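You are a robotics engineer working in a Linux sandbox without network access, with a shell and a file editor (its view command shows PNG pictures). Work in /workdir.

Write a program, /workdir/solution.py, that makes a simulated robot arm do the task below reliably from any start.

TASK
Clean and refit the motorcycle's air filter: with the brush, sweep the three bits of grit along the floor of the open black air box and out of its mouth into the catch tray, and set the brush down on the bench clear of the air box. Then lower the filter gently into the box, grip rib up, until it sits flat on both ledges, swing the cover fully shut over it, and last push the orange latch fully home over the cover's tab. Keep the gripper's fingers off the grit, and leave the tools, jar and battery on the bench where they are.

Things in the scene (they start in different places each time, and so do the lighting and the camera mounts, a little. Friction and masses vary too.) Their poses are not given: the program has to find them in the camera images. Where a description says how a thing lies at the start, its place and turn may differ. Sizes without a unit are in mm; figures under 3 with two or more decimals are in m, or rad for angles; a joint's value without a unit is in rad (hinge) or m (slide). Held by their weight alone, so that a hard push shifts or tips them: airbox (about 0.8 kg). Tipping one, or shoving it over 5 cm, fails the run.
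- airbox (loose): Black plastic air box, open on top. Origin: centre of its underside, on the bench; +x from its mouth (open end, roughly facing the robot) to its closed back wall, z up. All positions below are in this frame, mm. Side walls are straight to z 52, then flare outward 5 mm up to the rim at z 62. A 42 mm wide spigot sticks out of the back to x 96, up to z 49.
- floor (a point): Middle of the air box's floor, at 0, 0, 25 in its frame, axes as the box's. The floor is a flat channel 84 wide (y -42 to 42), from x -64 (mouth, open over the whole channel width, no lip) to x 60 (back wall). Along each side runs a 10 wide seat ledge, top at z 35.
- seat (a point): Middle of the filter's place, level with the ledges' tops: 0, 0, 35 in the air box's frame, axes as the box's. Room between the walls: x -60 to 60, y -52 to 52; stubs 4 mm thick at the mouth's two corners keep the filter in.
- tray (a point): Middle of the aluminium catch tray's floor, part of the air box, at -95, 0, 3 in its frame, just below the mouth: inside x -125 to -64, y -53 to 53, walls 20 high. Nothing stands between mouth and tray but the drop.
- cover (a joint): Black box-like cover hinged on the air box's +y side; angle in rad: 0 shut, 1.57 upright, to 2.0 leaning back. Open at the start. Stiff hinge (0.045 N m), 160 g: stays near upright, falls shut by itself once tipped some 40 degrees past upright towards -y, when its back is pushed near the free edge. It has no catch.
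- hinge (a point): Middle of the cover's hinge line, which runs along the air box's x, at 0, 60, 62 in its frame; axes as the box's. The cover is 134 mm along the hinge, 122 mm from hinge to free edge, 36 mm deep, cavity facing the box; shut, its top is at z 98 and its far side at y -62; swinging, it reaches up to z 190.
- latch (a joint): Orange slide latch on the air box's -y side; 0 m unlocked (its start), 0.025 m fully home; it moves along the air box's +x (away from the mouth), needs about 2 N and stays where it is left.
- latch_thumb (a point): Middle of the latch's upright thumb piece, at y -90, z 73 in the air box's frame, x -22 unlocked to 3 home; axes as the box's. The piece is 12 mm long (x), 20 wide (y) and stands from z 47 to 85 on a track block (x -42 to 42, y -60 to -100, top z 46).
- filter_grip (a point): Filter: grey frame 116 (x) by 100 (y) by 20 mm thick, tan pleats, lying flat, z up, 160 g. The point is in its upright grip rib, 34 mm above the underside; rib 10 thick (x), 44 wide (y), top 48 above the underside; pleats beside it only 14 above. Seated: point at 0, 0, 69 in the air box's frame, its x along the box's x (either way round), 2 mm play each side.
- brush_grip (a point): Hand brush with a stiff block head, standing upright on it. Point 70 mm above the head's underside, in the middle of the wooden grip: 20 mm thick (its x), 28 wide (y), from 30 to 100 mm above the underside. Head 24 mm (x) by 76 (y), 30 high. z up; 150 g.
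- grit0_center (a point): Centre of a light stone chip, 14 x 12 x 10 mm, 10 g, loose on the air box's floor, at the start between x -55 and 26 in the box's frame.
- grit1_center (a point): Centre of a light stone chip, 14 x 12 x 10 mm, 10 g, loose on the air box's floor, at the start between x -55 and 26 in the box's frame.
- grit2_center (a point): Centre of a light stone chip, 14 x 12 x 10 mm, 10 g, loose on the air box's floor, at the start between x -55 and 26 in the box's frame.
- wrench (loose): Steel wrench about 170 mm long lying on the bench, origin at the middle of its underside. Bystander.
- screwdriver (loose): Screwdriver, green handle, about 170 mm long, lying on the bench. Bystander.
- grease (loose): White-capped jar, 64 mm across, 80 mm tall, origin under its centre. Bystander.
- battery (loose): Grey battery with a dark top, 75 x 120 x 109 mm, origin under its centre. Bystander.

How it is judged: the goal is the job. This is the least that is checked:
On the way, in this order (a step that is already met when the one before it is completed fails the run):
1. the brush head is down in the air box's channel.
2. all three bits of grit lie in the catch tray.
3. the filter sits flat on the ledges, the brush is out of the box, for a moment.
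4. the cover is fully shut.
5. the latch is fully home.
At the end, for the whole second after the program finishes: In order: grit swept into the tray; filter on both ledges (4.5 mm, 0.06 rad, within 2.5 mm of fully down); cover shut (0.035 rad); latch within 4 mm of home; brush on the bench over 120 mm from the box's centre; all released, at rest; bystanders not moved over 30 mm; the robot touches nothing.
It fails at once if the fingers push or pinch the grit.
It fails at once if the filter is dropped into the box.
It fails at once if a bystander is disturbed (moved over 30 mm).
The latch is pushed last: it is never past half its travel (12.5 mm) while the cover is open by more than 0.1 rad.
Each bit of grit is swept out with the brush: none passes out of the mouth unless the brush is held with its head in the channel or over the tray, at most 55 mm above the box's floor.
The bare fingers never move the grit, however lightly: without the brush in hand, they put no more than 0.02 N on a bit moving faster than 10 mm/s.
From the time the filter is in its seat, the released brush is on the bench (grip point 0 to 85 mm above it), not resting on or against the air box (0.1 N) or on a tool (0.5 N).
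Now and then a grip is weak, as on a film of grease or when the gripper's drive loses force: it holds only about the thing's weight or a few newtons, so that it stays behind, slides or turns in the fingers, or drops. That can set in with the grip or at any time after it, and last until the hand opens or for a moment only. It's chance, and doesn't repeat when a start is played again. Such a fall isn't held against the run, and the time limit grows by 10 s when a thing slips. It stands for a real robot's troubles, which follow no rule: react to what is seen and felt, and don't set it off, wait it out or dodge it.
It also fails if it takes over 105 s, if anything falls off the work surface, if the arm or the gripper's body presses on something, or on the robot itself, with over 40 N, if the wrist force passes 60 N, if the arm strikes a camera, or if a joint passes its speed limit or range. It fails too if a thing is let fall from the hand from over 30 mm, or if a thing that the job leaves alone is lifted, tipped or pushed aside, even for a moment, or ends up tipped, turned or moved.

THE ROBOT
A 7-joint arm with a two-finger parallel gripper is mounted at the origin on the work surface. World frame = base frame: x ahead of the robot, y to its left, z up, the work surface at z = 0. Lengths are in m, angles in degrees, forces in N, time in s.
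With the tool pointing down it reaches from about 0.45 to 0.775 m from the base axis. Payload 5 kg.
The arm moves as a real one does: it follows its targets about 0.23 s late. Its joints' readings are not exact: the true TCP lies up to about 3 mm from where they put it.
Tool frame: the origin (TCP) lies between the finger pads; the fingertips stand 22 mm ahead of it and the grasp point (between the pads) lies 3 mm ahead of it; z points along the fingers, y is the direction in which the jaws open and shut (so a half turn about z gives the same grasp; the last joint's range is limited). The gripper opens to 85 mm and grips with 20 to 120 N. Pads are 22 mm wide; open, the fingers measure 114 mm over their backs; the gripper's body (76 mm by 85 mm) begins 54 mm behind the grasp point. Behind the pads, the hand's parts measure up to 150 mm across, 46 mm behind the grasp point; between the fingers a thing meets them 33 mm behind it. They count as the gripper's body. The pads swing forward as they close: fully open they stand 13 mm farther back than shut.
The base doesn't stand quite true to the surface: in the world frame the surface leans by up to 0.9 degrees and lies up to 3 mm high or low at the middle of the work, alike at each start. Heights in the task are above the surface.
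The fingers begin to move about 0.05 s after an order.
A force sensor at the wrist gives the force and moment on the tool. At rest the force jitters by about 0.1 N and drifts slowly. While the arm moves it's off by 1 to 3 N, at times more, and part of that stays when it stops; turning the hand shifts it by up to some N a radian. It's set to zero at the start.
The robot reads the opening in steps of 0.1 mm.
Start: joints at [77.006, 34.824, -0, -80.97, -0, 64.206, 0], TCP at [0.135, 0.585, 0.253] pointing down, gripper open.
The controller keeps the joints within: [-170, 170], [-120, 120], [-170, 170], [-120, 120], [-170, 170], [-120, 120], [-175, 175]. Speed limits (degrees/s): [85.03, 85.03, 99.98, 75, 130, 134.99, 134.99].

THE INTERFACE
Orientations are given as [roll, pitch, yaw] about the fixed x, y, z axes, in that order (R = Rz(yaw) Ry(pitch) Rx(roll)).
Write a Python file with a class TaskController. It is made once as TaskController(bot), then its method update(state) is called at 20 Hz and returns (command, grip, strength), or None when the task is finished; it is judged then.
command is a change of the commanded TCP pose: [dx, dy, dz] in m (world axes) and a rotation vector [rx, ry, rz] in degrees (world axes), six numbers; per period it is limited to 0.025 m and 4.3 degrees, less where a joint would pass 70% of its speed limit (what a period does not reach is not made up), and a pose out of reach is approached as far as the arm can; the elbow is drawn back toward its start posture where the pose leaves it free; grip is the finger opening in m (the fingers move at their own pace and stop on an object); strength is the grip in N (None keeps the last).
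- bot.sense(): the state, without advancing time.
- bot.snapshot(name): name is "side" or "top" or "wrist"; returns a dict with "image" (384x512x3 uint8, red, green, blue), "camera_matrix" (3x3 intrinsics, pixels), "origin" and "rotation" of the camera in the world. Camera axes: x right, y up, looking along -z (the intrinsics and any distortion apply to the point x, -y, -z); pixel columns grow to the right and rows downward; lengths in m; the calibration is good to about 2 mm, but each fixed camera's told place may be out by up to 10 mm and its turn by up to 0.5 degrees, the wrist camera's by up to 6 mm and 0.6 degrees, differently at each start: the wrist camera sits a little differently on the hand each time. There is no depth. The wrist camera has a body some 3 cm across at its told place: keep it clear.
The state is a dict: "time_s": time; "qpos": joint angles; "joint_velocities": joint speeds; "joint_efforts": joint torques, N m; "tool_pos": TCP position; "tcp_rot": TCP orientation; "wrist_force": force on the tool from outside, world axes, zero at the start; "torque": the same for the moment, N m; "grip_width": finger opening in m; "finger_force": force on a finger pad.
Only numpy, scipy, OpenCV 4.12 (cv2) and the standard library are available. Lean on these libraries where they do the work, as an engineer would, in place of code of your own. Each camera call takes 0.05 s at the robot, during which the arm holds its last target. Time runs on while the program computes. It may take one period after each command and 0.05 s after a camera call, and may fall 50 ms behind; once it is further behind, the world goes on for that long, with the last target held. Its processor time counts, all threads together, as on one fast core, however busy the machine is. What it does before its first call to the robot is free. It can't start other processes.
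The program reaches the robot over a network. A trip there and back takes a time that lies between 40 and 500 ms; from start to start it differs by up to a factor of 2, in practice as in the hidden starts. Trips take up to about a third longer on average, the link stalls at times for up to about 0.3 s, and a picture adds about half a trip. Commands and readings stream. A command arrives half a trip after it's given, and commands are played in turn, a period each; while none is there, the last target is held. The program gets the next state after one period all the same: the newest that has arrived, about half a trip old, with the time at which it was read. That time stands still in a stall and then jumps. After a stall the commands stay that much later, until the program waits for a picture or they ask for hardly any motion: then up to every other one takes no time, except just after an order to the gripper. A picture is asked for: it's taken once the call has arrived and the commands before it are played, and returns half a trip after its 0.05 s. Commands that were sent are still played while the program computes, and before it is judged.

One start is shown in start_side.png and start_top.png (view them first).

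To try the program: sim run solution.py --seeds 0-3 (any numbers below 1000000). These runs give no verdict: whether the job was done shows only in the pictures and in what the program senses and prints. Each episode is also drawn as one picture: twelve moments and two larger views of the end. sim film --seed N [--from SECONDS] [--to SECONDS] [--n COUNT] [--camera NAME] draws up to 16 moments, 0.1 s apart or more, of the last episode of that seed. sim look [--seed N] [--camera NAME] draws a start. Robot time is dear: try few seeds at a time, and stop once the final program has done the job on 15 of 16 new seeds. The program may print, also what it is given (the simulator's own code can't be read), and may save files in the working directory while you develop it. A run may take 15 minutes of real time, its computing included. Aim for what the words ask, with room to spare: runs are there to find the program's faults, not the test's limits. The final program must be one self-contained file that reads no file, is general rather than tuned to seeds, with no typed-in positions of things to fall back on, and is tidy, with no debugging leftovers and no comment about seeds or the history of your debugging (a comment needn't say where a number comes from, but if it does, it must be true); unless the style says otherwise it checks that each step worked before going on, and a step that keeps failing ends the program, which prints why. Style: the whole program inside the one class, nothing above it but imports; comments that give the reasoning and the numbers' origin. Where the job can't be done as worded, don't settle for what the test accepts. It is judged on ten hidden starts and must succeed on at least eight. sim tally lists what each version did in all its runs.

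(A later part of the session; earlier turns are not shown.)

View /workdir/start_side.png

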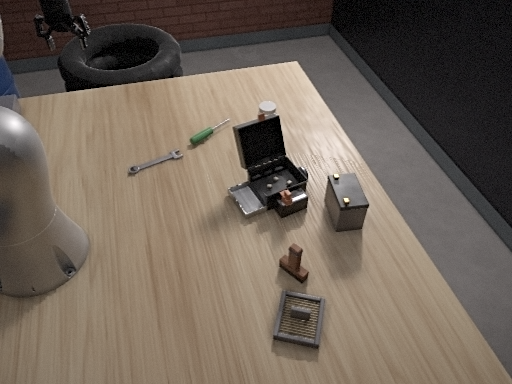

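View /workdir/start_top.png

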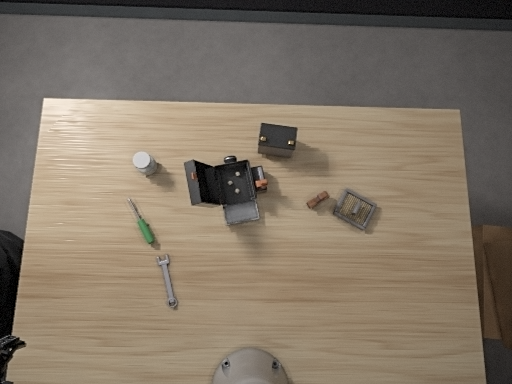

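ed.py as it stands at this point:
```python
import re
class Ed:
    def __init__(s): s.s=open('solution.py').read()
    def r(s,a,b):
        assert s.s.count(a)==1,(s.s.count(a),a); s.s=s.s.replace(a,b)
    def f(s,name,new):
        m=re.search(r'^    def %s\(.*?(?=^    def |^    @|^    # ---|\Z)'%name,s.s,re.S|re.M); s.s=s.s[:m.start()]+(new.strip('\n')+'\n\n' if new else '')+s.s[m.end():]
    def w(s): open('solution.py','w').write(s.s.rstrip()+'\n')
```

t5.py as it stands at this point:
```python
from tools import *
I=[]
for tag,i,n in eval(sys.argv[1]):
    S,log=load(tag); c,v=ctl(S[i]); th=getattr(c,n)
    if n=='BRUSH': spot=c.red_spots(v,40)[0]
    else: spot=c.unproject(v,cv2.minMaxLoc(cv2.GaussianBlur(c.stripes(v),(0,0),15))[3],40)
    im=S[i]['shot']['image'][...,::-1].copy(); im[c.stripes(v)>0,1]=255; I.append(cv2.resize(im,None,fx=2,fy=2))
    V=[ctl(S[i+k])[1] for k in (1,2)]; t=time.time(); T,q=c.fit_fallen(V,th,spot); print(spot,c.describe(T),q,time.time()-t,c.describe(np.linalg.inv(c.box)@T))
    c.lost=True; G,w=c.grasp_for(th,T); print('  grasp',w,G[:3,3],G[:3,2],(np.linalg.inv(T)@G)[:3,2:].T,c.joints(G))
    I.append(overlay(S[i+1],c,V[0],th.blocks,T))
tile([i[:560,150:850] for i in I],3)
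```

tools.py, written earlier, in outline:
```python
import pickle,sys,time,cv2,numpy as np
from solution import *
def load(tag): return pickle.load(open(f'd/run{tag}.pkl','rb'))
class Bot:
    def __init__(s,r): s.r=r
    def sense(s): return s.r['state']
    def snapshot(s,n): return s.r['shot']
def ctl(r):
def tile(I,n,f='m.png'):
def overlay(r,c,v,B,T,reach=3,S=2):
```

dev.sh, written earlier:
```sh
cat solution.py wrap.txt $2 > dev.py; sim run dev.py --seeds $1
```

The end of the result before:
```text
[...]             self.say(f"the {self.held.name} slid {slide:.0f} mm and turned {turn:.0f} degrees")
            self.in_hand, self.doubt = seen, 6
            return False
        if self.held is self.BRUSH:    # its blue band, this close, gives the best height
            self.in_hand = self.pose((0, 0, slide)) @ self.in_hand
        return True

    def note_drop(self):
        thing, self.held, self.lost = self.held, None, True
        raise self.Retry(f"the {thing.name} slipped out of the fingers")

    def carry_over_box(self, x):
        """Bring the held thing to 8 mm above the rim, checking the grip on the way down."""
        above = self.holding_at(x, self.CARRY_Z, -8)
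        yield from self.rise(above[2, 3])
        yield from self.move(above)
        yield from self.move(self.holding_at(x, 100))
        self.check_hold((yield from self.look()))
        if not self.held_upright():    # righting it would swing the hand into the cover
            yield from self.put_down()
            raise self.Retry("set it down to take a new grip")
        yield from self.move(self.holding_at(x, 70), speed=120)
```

```bash
cd /workdir; python3 - <<'E'
from ed import *
e=Ed()
e.r('''        self.swept = True
''','''        if caught < 0.5:
            raise self.Failed("the floor is bare, but no grit is to be seen in the tray")
        self.swept = True
''')
e.r("A filter caught on a wall or a bit has a corner 10 mm or more too high.","A filter caught on a wall has a corner at the flare or above: 17 mm too high.")
e.r('''        if self.held is self.BRUSH:    # its blue band, this close, gives the best height
''','''        # The brush's blue band, seen this close, gives its height better than any other view.
        if self.held is self.BRUSH or slide > 3:
''')
e.f('held_upright','''
    def held_upright(self):
        """Is the held thing gripped across its x, within 12 degrees of the hand's axis?"""
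        return abs(self.in_hand[1, 0]) > 0.9 and -self.in_hand[2, 2] > np.cos(np.radians(12))
''')
e.r('''# thing in the fingers, and its pose in the tool frame
        self.in_hand = None
''','''# thing in the fingers
        self.in_hand = None         # its pose in the tool frame
''')
e.r("# Sizes are the task's; those it leaves out were measured in wrist pictures.","# Sizes are the task's, filled in and trimmed to where wrist pictures show the edges.")
e.r('''    def sweep(self):
''','''    def sweep(self):
        """One stroke from behind the last bit to the mouth, and a look at the result."""
''')
e.r('''    def fit_filter(self):
''','''    def fit_filter(self):
        """Lower the filter until the ledges are felt, let go, and see that it lies flat."""
''')
e.r("if z > 45:","if z > 45:    # letting go up here would drop it")
e.r('''        striped = (ripple > 0.045) & (cv2.blur(view.looks[..., 2], (5, 5)) > -0.1) & (view.hand == 0)
''','''        tan = cv2.blur(view.looks[..., 2], (5, 5)) > -0.1
        striped = (ripple > 0.045) & tan & (view.hand == 0)
''')
e.r('''            known = np.isin(self.paint_box(np.zeros_like(view.hand), view), (self.ORANGE, self.HIDDEN))
''','''            box = self.paint_box(np.zeros_like(view.hand), view)
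            known = np.isin(box, (self.ORANGE, self.HIDDEN))
''')
e.r("centres[i + 1], z) for i","centres[i + 1], z)\n                 for i")
e.r('''            labels = self.paint(np.zeros(unsure.shape, np.uint8), self.project(view, corners) / 2, look)''','''            labels = self.paint(np.zeros_like(behind), self.project(view, corners) / 2, look)''')
e.r('''        profile = sum(self.across(view.linear, at + slide * normals[:, ::-1] * (1, -1), normals, steps)''','''        along = normals[:, ::-1] * (1, -1)
        profile = sum(self.across(view.linear, at + slide * along, normals, steps)''')
e.r('''            hand = self.project(view, self.apply(view.tcp, self.corners(self.hand_blocks(self.width()))))
            self.paint(view.hand, hand, [1] * len(hand))''','''            hand = self.apply(view.tcp, self.corners(self.hand_blocks(self.width())))
            self.paint(view.hand, self.project(view, hand), [1] * len(hand))''')
e.r('''    def search(self, view, thing):
''','''    def search(self, view, thing):
        """Find the upright brush at a red spot, or the flat filter anywhere in the picture."""
''')
e.w()
E
awk 'length>100{print FILENAME":"NR": "length}' solution.py; python3 t5.py "[('A',13,'FILTER'),('C',6,'BRUSH')]"; sim run solution.py --seeds 100-103
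```

```text
[633.13 -12.37  40.  ] (605.6, -6.6, 44.9), yaw 166.1, tilt 24 0.7832167832167832 1.2713894844055176 (-2.7, -19.2, 43.5), yaw -179.6, tilt 24
  grasp 10 [609.61  10.33  83.1 ] [-0.09 -0.4  -0.91] [[ 0.  0. -1.]
 [-0. -0. 42.]] [  10.88   55.46   75.64   59.41 -105.08]
[ 614.09 -470.07   40.  ] (592.6, -430.1, 8.6), yaw -23.6, tilt 80 0.5771144278606966 1.2149999141693115 (177.2, -520.2, 6.9), yaw -8.3, tilt 81
  grasp 28 [ 625.87 -492.56   37.96] [ 0.05  0.14 -0.99] [[  0.97  -0.    -0.26]
 [-17.39  -0.    74.66]] [-41.06  85.32  16.59  81.13 -20.21]
seed 100: ran (72.56 s, 1.31 s of it while the program computed)
  peaks (forces smoothed over 0.04 s; joint_speed as a share of its limit): {'wrist_N': 20.3, 'joint_speed': 0.58}
  printed:
    [  8.3 s] air box at (655.8, 48.6, 2.3), yaw -15.9, tilt 0, 82% of its edges fit; grit at x [-14, -44, 12]
    [ 10.8 s] brush at (510.9, -280.3, 3.2), yaw 25.5, tilt 0, 85% of its edges fit
    [ 14.3 s] the brush slid 15 mm and turned -1 degrees
    [ 15.6 s] clean: weak grip: put the brush back to take a new one
    [ 16.8 s] brush at (510.8, -280.8, 6.8), yaw 26.5, tilt 0, 86% of its edges fit
    [ 28.5 s] brush down at x 37.0, z 25.4 (floor 25)
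    [ 32.5 s] grit: 0 on the floor, 3.4 bits' worth in the tray
    [ 40.9 s] brush at (504.1, -115.6, 4.0), yaw -1.7, tilt 0, 83% of its edges fit
    [ 43.1 s] filter at (658.9, -282.0, 3.7), yaw 69.5, tilt 0, 86% of its edges fit
    [ 56.1 s] filter down at z 34.3 (ledges 35)
    [ 57.9 s] filter seen in the box at (-0.9, -0.2, 35.6), yaw 0.3, tilt 1, 88% of its edges fit
    [ 64.4 s] the air box has moved 1.7 mm
    [ 64.4 s] cover open by 0.9 degrees, 78% of its edges fit
    [ 70.9 s] latch at 25.0 of 25 mm
    [ 70.9 s] done
seed 101: ran (92.58 s, 0.92 s of it while the program computed)
  peaks (forces smoothed over 0.04 s; joint_speed as a share of its limit): {'wrist_N': 15.14, 'joint_speed': 0.58}
  printed:
    [  8.2 s] air box at (519.7, 69.3, -0.3), yaw 3.0, tilt 0, 83% of its edges fit; grit at x [11, 20, -43]
    [ 10.9 s] brush at (512.8, -383.3, 4.1), yaw 4.6, tilt 1, 82% of its edges fit
    [ 23.7 s] brush down at x 45.0, z 24.3 (floor 25)
    [ 30.8 s] clean: the arm does not reach its target
    [ 38.7 s] brush down at x 45.0, z 24.4 (floor 25)
    [ 45.8 s] clean: the arm does not reach its target
    [ 53.8 s] brush down at x 45.0, z 24.4 (floor 25)
    [ 61.0 s] clean: the arm does not reach its target
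    [ 68.9 s] brush down at x 45.0, z 24.5 (floor 25)
    [ 76.0 s] clean: the arm does not reach its target
    [ 84.0 s] brush down at x 45.0, z 24.5 (floor 25)
    [ 91.1 s] clean: the arm does not reach its target
    [ 91.1 s] giving up: clean failed 5 times
seed 102: ran (94.98 s, 1.32 s of it while the program computed)
  peaks (forces smoothed over 0.04 s; joint_speed as a share of its limit): {'wrist_N': 17.28, 'joint_speed': 0.59}
  printed:
    [  8.2 s] air box at (678.5, 29.2, 2.2), yaw -7.1, tilt 1, 84% of its edges fit; grit at x [-11, -38, 14]
    [ 10.8 s] brush at (450.4, -281.9, 6.9), yaw 28.8, tilt 0, 78% of its edges fit
    [ 14.0 s] the brush slid 22 mm and turned 3 degrees
    [ 15.2 s] clean: weak grip: put the brush back to take a new one
    [ 16.3 s] brush at (449.9, -281.9, 4.9), yaw 29.7, tilt 0, 77% of its edges fit
    [ 28.1 s] brush down at x 38.6, z 24.7 (floor 25)
    [ 32.1 s] grit: 0 on the floor, 3.0 bits' worth in the tray
    [ 41.0 s] brush at (469.5, -105.8, 4.0), yaw -1.5, tilt 1, 89% of its edges fit
    [ 42.7 s] filter at (598.6, -166.6, 2.2), yaw -26.2, tilt 0, 91% of its edges fit
    [ 54.3 s] filter down at z 34.5 (ledges 35)
    [ 55.9 s] filter seen in the box at (-0.6, -0.5, 35.9), yaw 0.5, tilt 0, 97% of its edges fit
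    [ 62.1 s] the air box has moved 1.5 mm
    [ 62.1 s] cover open by 1.0 degrees, 86% of its edges fit
    [ 68.4 s] the air box has moved 1.1 mm
    [ 68.4 s] latch at 21.5 of 25 mm
    [ 68.4 s] push_latch: the latch is not home
    [ 74.6 s] the air box has moved 0.9 mm
    [ 74.6 s] latch at 21.8 of 25 mm
    [ 74.6 s] push_latch: the latch is not home
    [ 80.9 s] the air box has moved 0.9 mm
    [ 80.9 s] latch at 21.8 of 25 mm
    [ 80.9 s] push_latch: the latch is not home
    [ 87.2 s] the air box has moved 0.9 mm
    [ 87.2 s] latch at 21.8 of 25 mm
    [ 87.2 s] push_latch: the latch is not home
    [ 93.4 s] the air box has moved 0.9 mm
    [ 93.4 s] latch at 21.8 of 25 mm
    [ 93.4 s] push_latch: the latch is not home
    [ 93.4 s] giving up: push_latch failed 5 times
seed 103: ran (67.47 s, 1.21 s of it while the program computed)
  peaks (forces smoothed over 0.04 s; joint_speed as a share of its limit): {'wrist_N': 11.42, 'joint_speed': 0.58}
  printed:
    [  7.7 s] air box at (625.1, 110.1, 1.3), yaw 12.2, tilt 1, 83% of its edges fit; grit at x [-14, -42, 23]
    [ 10.9 s] brush at (376.0, -434.3, -0.2), yaw 85.9, tilt 1, 62% of its edges fit
    [ 25.2 s] brush down at x 47.5, z 23.5 (floor 25)
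    [ 29.4 s] grit: 0 on the floor, 2.6 bits' worth in the tray
    [ 38.3 s] brush at (464.4, -134.2, 3.2), yaw 175.1, tilt 0, 83% of its edges fit
    [ 39.9 s] filter at (616.3, -126.3, 2.5), yaw 23.5, tilt 0, 93% of its edges fit
    [ 51.7 s] filter down at z 34.8 (ledges 35)
    [ 53.3 s] filter seen in the box at (-0.5, -0.4, 35.2), yaw 0.5, tilt 0, 92% of its edges fit
    [ 59.5 s] the air box has moved 1.6 mm
    [ 59.5 s] cover open by 1.0 degrees, 74% of its edges fit
    [ 65.9 s] latch at 25.8 of 25 mm
    [ 65.9 s] done
seed 100 drawn, picture: /workdir/pics/film_19_100.png
seed 101 drawn, picture: /workdir/pics/film_19_101.png
seed 102 drawn, picture: /workdir/pics/film_19_102.png
seed 103 drawn, picture: /workdir/pics/film_19_103.png
4 run
```

View /workdir/pics/film_19_102.png

```bash
cd /workdir; python3 -c "
import cv2,numpy as np
cv2.imwrite('m.png',np.hstack([cv2.resize(cv2.imread(f'pics/film_19_{s}.png')[720:900,230:380],None,fx=4,fy=4,interpolation=2) for s in (100,102,103)]))"
```

View /workdir/m.png

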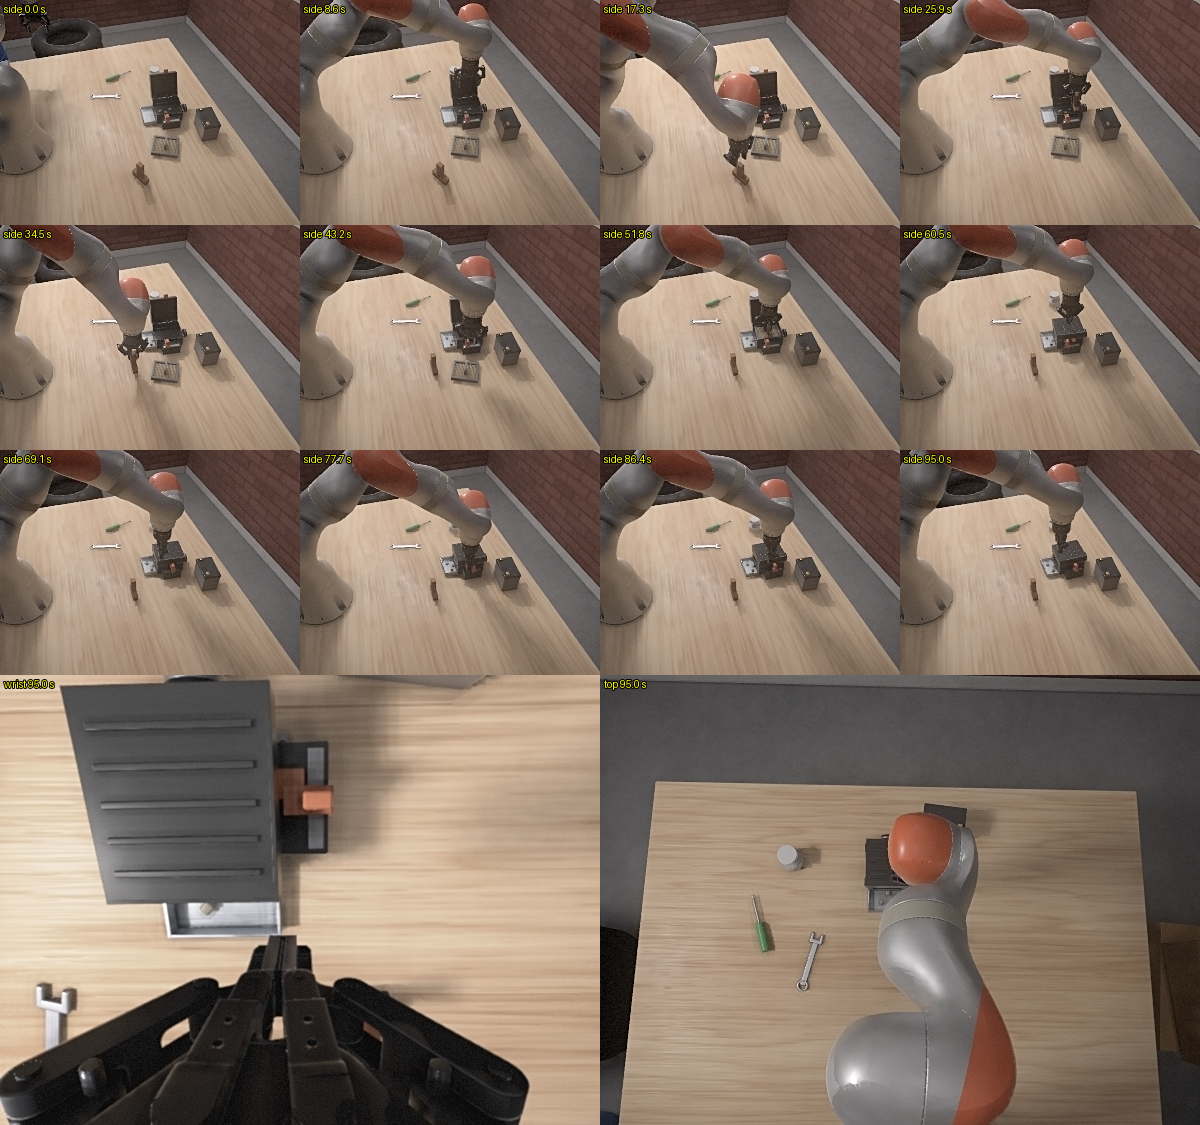

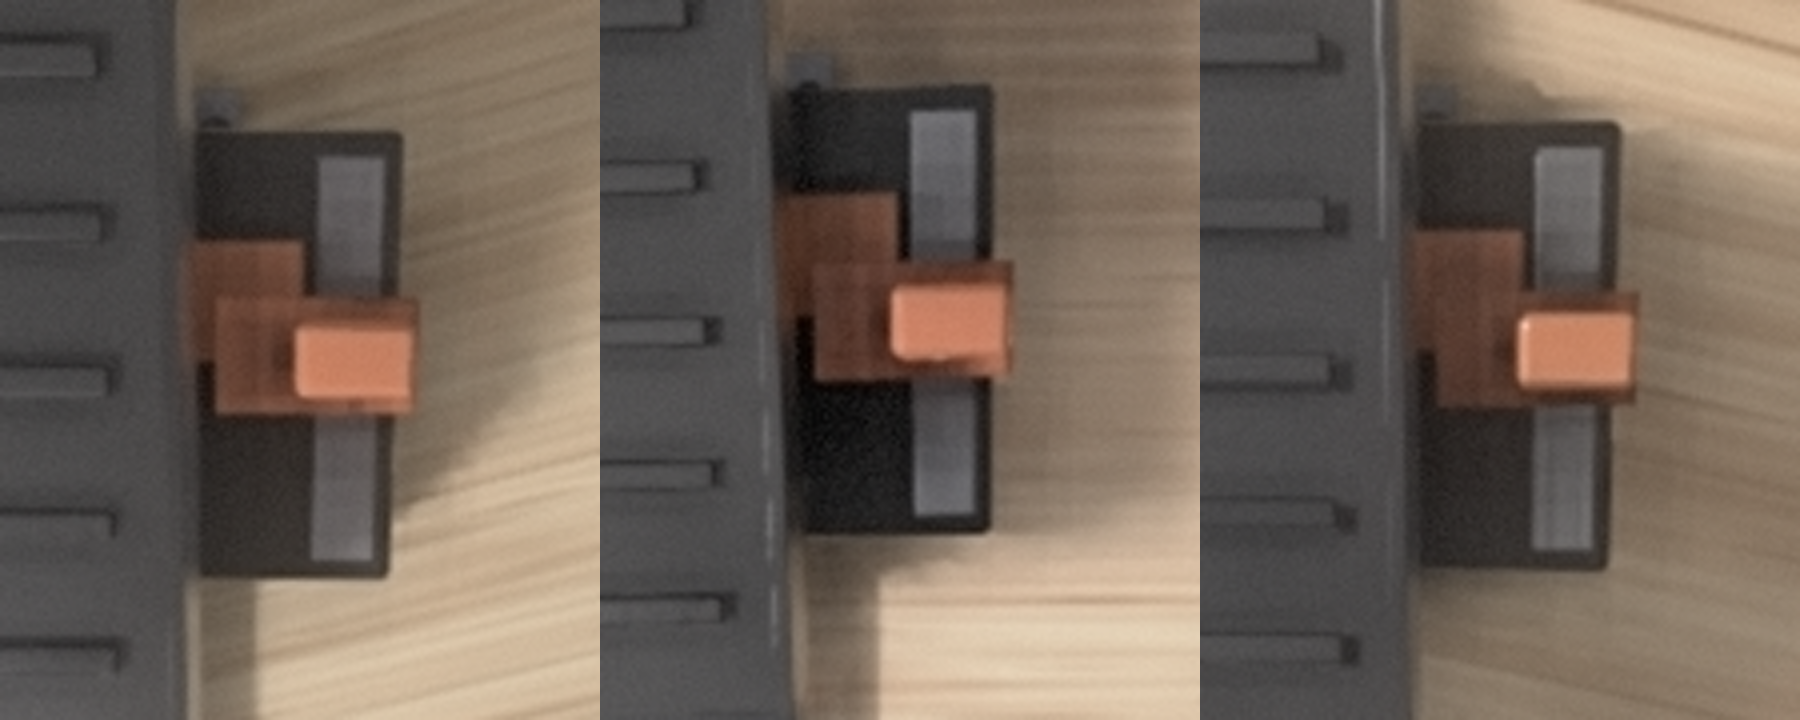

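```bash
cd /workdir; python3 - <<'E'
from ed import *
e=Ed()
e.f('plan_view','''
    def plan_view(self, view, frame, xs, ys, z, plain=False):
        """The looks, or plain colours, on a level grid in some frame: rows along x."""
        grid = np.stack(np.broadcast_arrays(xs, ys[:, None], z), -1)
        pixels = self.project(view, self.apply(frame, grid)).astype(np.float32)
        return cv2.remap(view.linear if plain else view.looks, pixels, None, cv2.INTER_LINEAR,
                         borderValue=(-1, 0, 0))
''')
e.r('''        view = yield from self.look_at_latch()
        xs, ys = np.arange(-45, 30, 0.5), np.arange(-97, -86)
        red = self.plan_view(view, self.box, xs, ys, 75)[..., 1].mean(0)
        travel = xs[red >= (red.max() + red.min()) / 2].mean() + 22
''','''        travel = self.latch_travel((yield from self.look_at_latch()))
''')
e.r("    def count_caught(",'''    def latch_travel(self, view):
        """Middle of the orange along the track, outboard of the cover's tab; x -22 is unlocked."""
        xs, ys = np.arange(-45, 30, 0.25), np.arange(-97, -86)
        red = self.plan_view(view, self.box, xs, ys, 80, plain=True)[..., 1].mean(0)
        return xs[red >= (red.max() + red.min()) / 2].mean() + 22

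    def count_caught(''')
e.r("if travel < 23:","if travel < 23:    # the reading is good to about 1.5 mm")
e.r('''        yield from self.move(self.holding_at(-135, 95))    # the camera sees floor and tray
''','''        # From beyond the tray the camera sees it and the floor. Near the base the elbow only
        # folds that far with the hand higher up.
        spots = [self.holding_at(-135, height) for height in range(95, 300, 10)]
        yield from self.move(next((T for T in spots if self.joints(T)[2] < 116), spots[-1]))
''')
e.r('''        knots = np.vstack([ends[0]] + [np.linspace(a, b, 7)[1:] for a, b in zip(ends, ends[1:])])
''','''        knots = np.vstack([ends[0]] + [np.linspace(a, b, 7)[1:] for a, b in zip(ends, ends[1:])])
        # A chord that would cut inside the arm's reach is bowed outwards.
        radii = np.linalg.norm(knots[:, :2], axis=1, keepdims=True)
        knots[:, :2] *= np.maximum(min(radii[::6].min(), 450) / radii, 1)
''')
e.w()
E
sh dev.sh 101-102; python3 -c "
from tools import *
import glob
for f in glob.glob('d/run[0-9]*.pkl'):
    S,log=pickle.load(open(f,'rb')); o=[]
    for r in S[-2:]:
        c,v=ctl(r); c.say=lambda t:0; c.update_box(v,c.SHUT_BOX); o.append(c.latch_travel(v))
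    print(f,np.array(o))"
```

```text
seed 101: ran (67.02 s, 1.12 s of it while the program computed)
  peaks (forces smoothed over 0.04 s; joint_speed as a share of its limit): {'wrist_N': 17.57, 'joint_speed': 0.6}
  printed:
    [  8.2 s] air box at (519.7, 69.3, -0.3), yaw 3.1, tilt 0, 83% of its edges fit; grit at x [11, 20, -43]
    [ 10.9 s] brush at (512.8, -383.3, 3.9), yaw 4.5, tilt 1, 85% of its edges fit
    [ 23.9 s] brush down at x 45.4, z 24.2 (floor 25)
    [ 28.2 s] grit: 0 on the floor, 2.5 bits' worth in the tray
    [ 36.9 s] brush at (459.2, -140.4, 1.7), yaw -5.6, tilt 1, 82% of its edges fit
    [ 38.9 s] filter at (655.0, -118.6, 3.0), yaw 166.0, tilt 0, 90% of its edges fit
    [ 50.8 s] filter down at z 34.9 (ledges 35)
    [ 52.5 s] filter seen in the box at (-0.6, -0.3, 36.1), yaw 0.3, tilt 1, 97% of its edges fit
    [ 58.9 s] cover open by 0.3 degrees, 86% of its edges fit
    [ 65.4 s] latch at 25.4 of 25 mm
    [ 65.4 s] done
    log 6033
seed 102: ran (89.03 s, 1.23 s of it while the program computed)
  peaks (forces smoothed over 0.04 s; joint_speed as a share of its limit): {'wrist_N': 16.71, 'joint_speed': 0.59}
  printed:
    [  8.2 s] air box at (678.6, 29.2, 2.3), yaw -7.1, tilt 1, 82% of its edges fit; grit at x [-11, -38, 14]
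    [ 10.8 s] brush at (450.5, -282.0, 6.5), yaw 28.7, tilt 0, 81% of its edges fit
    [ 22.3 s] brush down at x 38.6, z 25.0 (floor 25)
    [ 26.3 s] grit: 0 on the floor, 3.2 bits' worth in the tray
    [ 34.8 s] brush at (469.9, -105.1, -0.4), yaw -2.0, tilt 0, 94% of its edges fit
    [ 36.5 s] filter at (598.6, -166.6, 2.1), yaw -26.2, tilt 0, 89% of its edges fit
    [ 48.4 s] filter down at z 34.5 (ledges 35)
    [ 50.0 s] filter seen in the box at (-0.7, -0.4, 35.8), yaw 0.5, tilt 0, 98% of its edges fit
    [ 56.2 s] the air box has moved 1.6 mm
    [ 56.2 s] cover open by 1.0 degrees, 85% of its edges fit
    [ 62.5 s] the air box has moved 1.1 mm
    [ 62.5 s] latch at 21.8 of 25 mm
    [ 62.5 s] push_latch: the latch is not home
    [ 68.7 s] the air box has moved 0.8 mm
    [ 68.7 s] latch at 21.9 of 25 mm
    [ 68.7 s] push_latch: the latch is not home
    [ 75.0 s] the air box has moved 0.8 mm
    [ 75.0 s] latch at 21.8 of 25 mm
    [ 75.0 s] push_latch: the latch is not home
    [ 81.2 s] the air box has moved 0.8 mm
    [ 81.2 s] latch at 21.9 of 25 mm
    [ 81.2 s] push_latch: the latch is not home
    [ 87.5 s] the air box has moved 0.8 mm
    [ 87.5 s] latch at 22.0 of 25 mm
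    [ 87.5 s] push_latch: the latch is not home
    [ 87.5 s] giving up: push_latch failed 5 times
    log 7607
seed 101 drawn, picture: /workdir/pics/film_21_101.png
seed 102 drawn, picture: /workdir/pics/film_21_102.png
2 run
d/run2609.pkl [14.38  1.12]
d/run9967.pkl [ 2.12 26.5 ]
d/run6033.pkl [ 0.75 25.38]
d/run2576.pkl [ 1.   25.25]
d/run7607.pkl [21.88 22.  ]
d/run3415.pkl [ 0.38 25.38]
d/run5706.pkl [ 1.75 26.25]
d/run9489.pkl [ 0.5  24.75]
```

```bash
cd /workdir; python3 -c "
from tools import *
S,log=load('7607'); I=[]
for r in S[-6:]:
    c,v=ctl(r); T,q=c.fit([v],c.SHUT_BOX,c.box,(20,20,.05,.01,.01,20)); print(c.describe(T),q,c.describe(np.linalg.inv(c.box)@T)); c.box=T; print(c.latch_travel(v))
    I.append(overlay(r,c,v,c.SHUT_BOX,T,3,3)[:750,100:950])
for st,T,o in log[::2]:
    if 58<st['time_s']<61.6 or 66.2<st['time_s']<67.6: print(st['time_s'],c.apply(np.linalg.inv(S[-5]['box']),st['tool_pos']*1000),st['wrist_force'])
tile(I[:2],2)"
```

View /workdir/m.png

```text
(678.3, 27.7, 2.3), yaw -7.1, tilt 1 0.7848101265822784 (-0.1, -1.6, -0.0), yaw 0.0, tilt 0
0.875
(679.3, 28.1, 2.2), yaw -5.6, tilt 1 0.7567567567567568 (0.9, 0.5, -0.0), yaw 1.4, tilt 0
21.75
(680.1, 28.1, 2.2), yaw -4.2, tilt 1 0.7733333333333333 (0.8, 0.1, -0.0), yaw 1.4, tilt 0
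21.875
(680.9, 28.2, 2.2), yaw -2.8, tilt 1 0.8 (0.8, 0.1, -0.0), yaw 1.4, tilt 0
21.75
(681.8, 28.2, 2.2), yaw -1.3, tilt 1 0.7814569536423841 (0.8, 0.1, -0.0), yaw 1.4, tilt 0
21.875
(682.5, 28.3, 2.2), yaw 0.1, tilt 1 0.7947019867549668 (0.8, 0.1, -0.0), yaw 1.4, tilt 0
22.0
58.0667 [-48.01 -91.    88.16] [-0.19  0.23  0.03]
58.1667 [-48.   -91.    88.06] [-0.07  0.28 -0.22]
58.2667 [-47.73 -91.    88.02] [-0.23  0.42  0.05]
58.3667 [-46.72 -91.01  88.01] [-0.03  0.01 -0.49]
58.4667 [-45.02 -91.01  88.  ] [ 0.25  0.15 -0.1 ]
58.5667 [-42.91 -91.02  88.  ] [-0.68 -0.05 -0.32]
58.6667 [-40.61 -91.01  88.  ] [-0.13 -0.05 -0.34]
58.7667 [-38.31 -91.03  87.98] [-2.41 -0.29  1.24]
58.8667 [-35.96 -91.07  87.98] [-2.24 -0.67  0.93]
58.9667 [-33.53 -91.06  87.99] [-2.99  0.15  1.84]
59.0667 [-31.09 -91.03  88.  ] [-2.1   0.29  2.25]
59.1667 [-28.65 -91.01  88.01] [-2.58  0.48  2.39]
59.2667 [-26.21 -90.98  88.01] [-2.05  1.18  2.09]
59.3667 [-23.87 -90.96  88.01] [-2.2   1.29  1.58]
59.4667 [-22.04 -90.94  88.  ] [-1.97  1.88  1.06]
59.5667 [-20.99 -90.93  88.  ] [-2.06  1.49  1.93]
59.6667 [-20.5  -90.92  88.  ] [-2.3   1.35  1.93]
59.7667 [-20.27 -90.92  88.  ] [-2.31  1.43  1.78]
59.8667 [-20.09 -90.91  88.  ] [-2.25  1.51  1.6 ]
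59.9667 [-19.73 -90.93  88.  ] [-1.99  0.95  1.49]
60.0667 [-19.18 -90.97  88.01] [-2.27  0.54  1.46]
60.1667 [-18.5  -90.98  88.01] [-2.49  1.05  1.65]
60.2667 [-17.76 -90.97  88.01] [-2.22  0.68  1.5 ]
60.3667 [-17.   -90.96  88.01] [-2.21  0.97  1.83]
60.4667 [-16.23 -90.95  88.01] [-1.98  1.24  1.79]
60.5667 [-15.45 -90.94  88.01] [-1.99  1.76  1.98]
60.6667 [-14.68 -90.93  88.01] [-2.25  1.38  1.76]
60.7667 [-14.   -90.92  88.  ] [-2.22  1.28  1.79]
60.8667 [-13.54 -90.91  88.  ] [-1.83  1.57  1.94]
60.9667 [-13.3  -90.91  88.  ] [-1.91  1.7   1.6 ]
61.0667 [-13.2  -90.91  88.  ] [-1.91  1.5   1.63]
61.1667 [-13.63 -90.97  88.11] [ 0.15  0.01 -0.59]
61.2667 [-15.9  -91.    88.61] [ 0.48  0.07 -0.  ]
61.3667 [-18.89 -91.01  90.39] [-0.49  0.62 -1.29]
61.4667 [-20.56 -91.03  98.35] [-0.41  0.33 -2.29]
61.5667 [-21.   -91.08 112.91] [0.71 0.06 1.12]
66.275 [-16.14 -90.95  87.97] [-0.35  0.38 -0.19]
66.375 [-15.51 -90.93  87.98] [-0.26  0.22  0.05]
66.4667 [-14.86 -90.91  87.97] [-0.2   0.4   0.04]
66.575 [-14.05 -90.89  87.97] [ 0.11  0.11 -0.24]
66.675 [-13.28 -90.87  87.97] [-0.06  0.24 -0.04]
66.775 [-12.62 -90.86  87.96] [-1.95  0.38  0.99]
66.875 [-11.85 -90.85  87.96] [-2.1   0.37  1.02]
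66.975 [-11.11 -90.82  87.96] [-1.72  0.59  1.27]
67.075 [-10.53 -90.81  87.96] [-1.97  0.55  1.24]
67.175 [-10.19 -90.8   87.96] [-1.8   0.64  0.91]
67.275 [-10.03 -90.8   87.96] [-2.13  0.53  1.02]
67.375 [-10.01 -90.8   87.98] [-0.64  0.31 -0.19]
67.475 [-11.39 -90.82  88.26] [ 0.08  0.28 -0.41]
67.575 [-14.23 -90.9   89.08] [ 0.18  0.2  -0.57]
```

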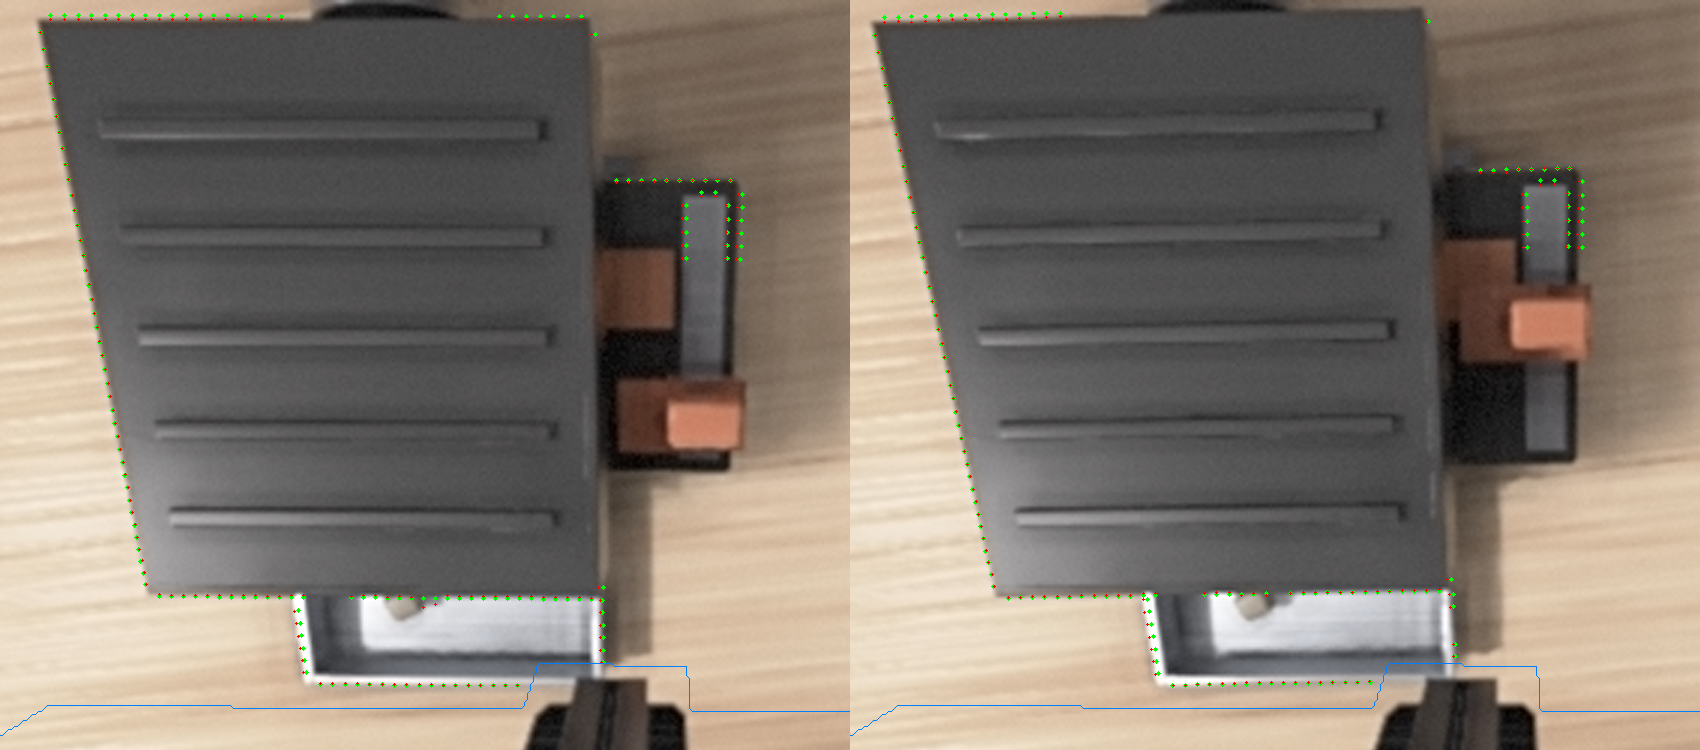

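```bash
cd /workdir; python3 -c "
from tools import *
I=[]
for tag,i in (('7607',-6),('6033',-2),('6033',-1),('3415',-2),('3415',-1),('9489',-2)):
    S,log=load(tag); r=S[i]; c,v=ctl(r); c.box,q=c.fit([v],c.SHUT_BOX,c.box,(20,20,.05,.01,.01,20))
    for z in (65,70):
        xs=np.arange(-40,40,.25); a=c.plan_view(v,c.box,xs,np.arange(-76,-70),z,True)[...,1].mean(0); m=a>(a.max()+a.min())/2*.8
        ys=np.arange(-95,-55,.25); b=c.plan_view(v,c.box,np.arange(15,20),ys,z,True)[...,1].mean(1); n=b>(b.max()+b.min())/2
        print(tag,z,xs[1:][m[1:]!=m[:-1]],ys[1:][n[1:]!=n[:-1]])
S,_=load('A'); I=[cv2.resize(S[14]['shot']['image'][60:140,370:470,::-1],None,fx=8,fy=8,interpolation=2),cv2.resize(S[13]['shot']['image'][220:300,190:290,::-1],None,fx=8,fy=8,interpolation=2)]; tile(I,2)"
```

View /workdir/m.png

```text
7607 65 [-34.   -10.75   0.75  22.75] [-81.5  -58.25]
7607 70 [-33.25 -10.5    0.75  22.5 ] [-81.5  -58.75]
6033 65 [-34.   -11.25   0.75  22.  ] [-82.   -59.25]
6033 70 [-33.   -11.     1.    21.75] [-82.  -59.5]
6033 65 [-8.25 22.75] [-82. -59.]
6033 70 [-8.  22.5] [-81.75 -59.5 ]
3415 65 [-34.25 -11.     0.75  22.5 ] [-81.5  -59.25]
3415 70 [-33.5  -10.5    0.75  22.  ] [-81.25 -59.5 ]
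3415 65 [-8.75 23.  ] [-82.25 -59.  ]
3415 70 [-8.5 22.5] [-82.   -59.25]
9489 65 [-34.   -11.5    0.25  22.75] [-81.75 -59.25]
9489 70 [-33.25 -11.25   0.5   22.25] [-81.5  -59.75]
```

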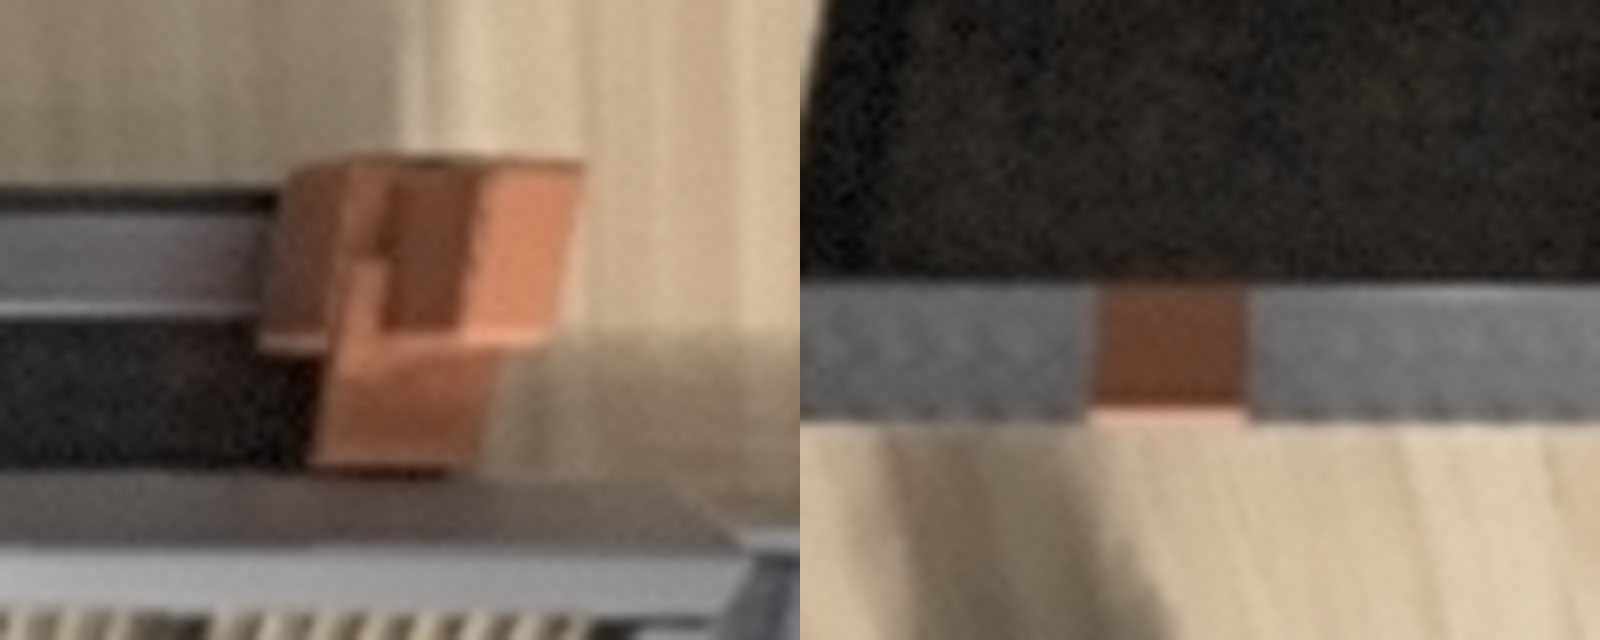

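```bash
cd /workdir; python3 - <<'E'
from ed import *
e=Ed()
e.f('push_latch','''
    def push_latch(self):
        """Push the latch home with one finger while the other holds the cover's tab.

        Unbraced, the box may turn on a smooth bench under the very 2 N the latch needs. In
        wrist pictures the tab ends at x 22 and y -80, and the latch's back starts at x -32,
        so it is home when the fingers are 29 mm apart. At y -85 the pads overlap the tab by
        6 mm and the knuckles clear the cover.
        """
        def straddling(opening, far_pad=22.5, z=55):
            return self.tips_at((far_pad - opening / 2, -85, z))

        self.opening = 66
        yield from self.move(straddling(66, 28, 105))
        yield from self.settle()
        if (yield from self.feel((straddling(66, 28), 50), limit=6)):
            yield from self.rise(140)
            yield from self.look_at_latch()
            raise self.Retry("the fingers met something on the way down")
        yield from self.move(straddling(66), speed=30)
        # The arm follows its orders about four periods later than the fingers do.
        for opening in np.arange(66, 17, -1.25):
            self.opening = min(opening + 5, 66)
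            yield from self.command(straddling(max(opening, 30)))
        yield from self.settle()
        felt = 54 - self.width()
        yield from self.set_fingers(self.width() + self.GAPE)
        yield from self.rise(140)
        seen = self.latch_travel((yield from self.look_at_latch()))
        self.say(f"latch felt at {felt:.1f} and seen at {seen:.1f} of 25 mm")
        if min(felt, seen) < 23:
            raise self.Retry("the latch is not home")
''')
e.r('''(-25, -70, 185))
        view = yield from self.look_from(over, self.yaw(self.box))''','''(0, -35, 185))
        view = yield from self.look_from(over, self.yaw(self.box) - 90)''')
e.r("(-32, -12, -100, -80, 47, 55, ORANGE),    # latch: foot","(-32, -12, -100, -82, 47, 70, ORANGE),    # latch: body")
e.r("(-31, -13, -82, -66","(-32, -12, -82, -66")
e.r("(-67, 67, -62, 60, 62, 98, BLACK)","(-66.6, 66.6, -62, 60, 62, 96.5, BLACK)")
e.w()
E
sh dev.sh 102-104
```

```text
seed 102: ran (63.48 s, 1.28 s of it while the program computed)
  peaks (forces smoothed over 0.04 s; joint_speed as a share of its limit): {'wrist_N': 19.27, 'joint_speed': 0.59}
  printed:
    [  8.2 s] air box at (678.5, 29.2, 2.2), yaw -7.1, tilt 1, 88% of its edges fit; grit at x [-11, -38, 14]
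    [ 10.8 s] brush at (450.5, -282.0, 6.2), yaw 28.6, tilt 0, 79% of its edges fit
    [ 22.1 s] brush down at x 38.6, z 25.5 (floor 25)
    [ 26.1 s] grit: 0 on the floor, 3.2 bits' worth in the tray
    [ 34.4 s] brush at (469.4, -104.9, 3.9), yaw -1.4, tilt 1, 92% of its edges fit
    [ 36.1 s] filter at (598.6, -166.6, 2.1), yaw -26.2, tilt 0, 90% of its edges fit
    [ 47.9 s] filter down at z 34.5 (ledges 35)
    [ 49.5 s] filter seen in the box at (-0.6, -0.4, 35.9), yaw 0.6, tilt 0, 95% of its edges fit
    [ 54.8 s] cover open by 0.8 degrees, 78% of its edges fit
    [ 61.9 s] latch felt at 29.2 and seen at 23.1 of 25 mm
    [ 61.9 s] done
    log 7607
seed 103: ran (67.51 s, 1.3 s of it while the program computed)
  peaks (forces smoothed over 0.04 s; joint_speed as a share of its limit): {'wrist_N': 13.07, 'joint_speed': 0.58}
  printed:
    [  7.8 s] air box at (625.0, 110.0, 0.9), yaw 12.2, tilt 1, 86% of its edges fit; grit at x [-14, -42, 23]
    [ 11.0 s] brush at (376.0, -434.1, 1.3), yaw 85.6, tilt 1, 62% of its edges fit
    [ 25.0 s] brush down at x 47.5, z 24.0 (floor 25)
    [ 29.2 s] grit: 0 on the floor, 2.4 bits' worth in the tray
    [ 38.5 s] brush at (464.5, -134.2, 3.8), yaw 175.0, tilt 0, 84% of its edges fit
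    [ 40.1 s] filter at (616.3, -126.3, 2.3), yaw 23.5, tilt 0, 93% of its edges fit
    [ 51.9 s] filter down at z 35.1 (ledges 35)
    [ 53.5 s] filter seen in the box at (-0.4, -0.6, 35.4), yaw 0.4, tilt 0, 93% of its edges fit
    [ 58.7 s] cover open by 0.7 degrees, 59% of its edges fit
    [ 65.9 s] latch felt at 29.0 and seen at 23.8 of 25 mm
    [ 65.9 s] done
    log 7264
seed 104: ran (104.42 s, 1.12 s of it while the program computed)
  peaks (forces smoothed over 0.04 s; joint_speed as a share of its limit): {'wrist_N': 51.51, 'joint_speed': 0.62}
  printed:
    [  7.6 s] air box at (655.3, 119.9, 1.6), yaw -13.1, tilt 0, 86% of its edges fit; grit at x [-10, -41, 39]
    [ 10.2 s] brush at (625.2, -326.5, 3.5), yaw 141.5, tilt 1, 86% of its edges fit
    [ 17.1 s] drawing the last bit off the back wall, brush leaning 38 degrees
    [ 27.5 s] brush down at x 47.5, z 34.4 (floor 25)
    [ 29.6 s] brush down at x 47.5, z 34.0 (floor 25)
    [ 33.6 s] grit: 3 on the floor, 0.0 bits' worth in the tray
    [ 33.6 s] clean: grit is left on the floor
    [ 36.4 s] drawing the last bit off the back wall, brush leaning 38 degrees
    [ 45.4 s] brush down at x 47.5, z 34.2 (floor 25)
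    [ 47.4 s] brush down at x 47.5, z 34.2 (floor 25)
    [ 51.5 s] grit: 3 on the floor, 0.0 bits' worth in the tray
    [ 51.5 s] clean: grit is left on the floor
    [ 54.3 s] drawing the last bit off the back wall, brush leaning 38 degrees
    [ 63.5 s] brush down at x 47.5, z 34.2 (floor 25)
    [ 65.5 s] brush down at x 47.5, z 34.2 (floor 25)
    [ 69.7 s] grit: 3 on the floor, 0.0 bits' worth in the tray
    [ 69.7 s] clean: grit is left on the floor
    [ 72.4 s] drawing the last bit off the back wall, brush leaning 38 degrees
    [ 83.3 s] brush down at x 47.5, z 34.3 (floor 25)
    [ 85.3 s] brush down at x 47.5, z 34.2 (floor 25)
    [ 89.3 s] grit: 3 on the floor, 0.0 bits' worth in the tray
    [ 89.3 s] clean: grit is left on the floor
    [ 92.1 s] drawing the last bit off the back wall, brush leaning 38 degrees
    [100.9 s] brush down at x 47.5, z 34.2 (floor 25)
    [102.8 s] brush down at x 47.5, z 34.2 (floor 25)
    log 8358
seed 102 drawn, picture: /workdir/pics/film_24_102.png
seed 103 drawn, picture: /workdir/pics/film_24_103.png
seed 104 drawn, picture: /workdir/pics/film_24_104.png
3 run
```

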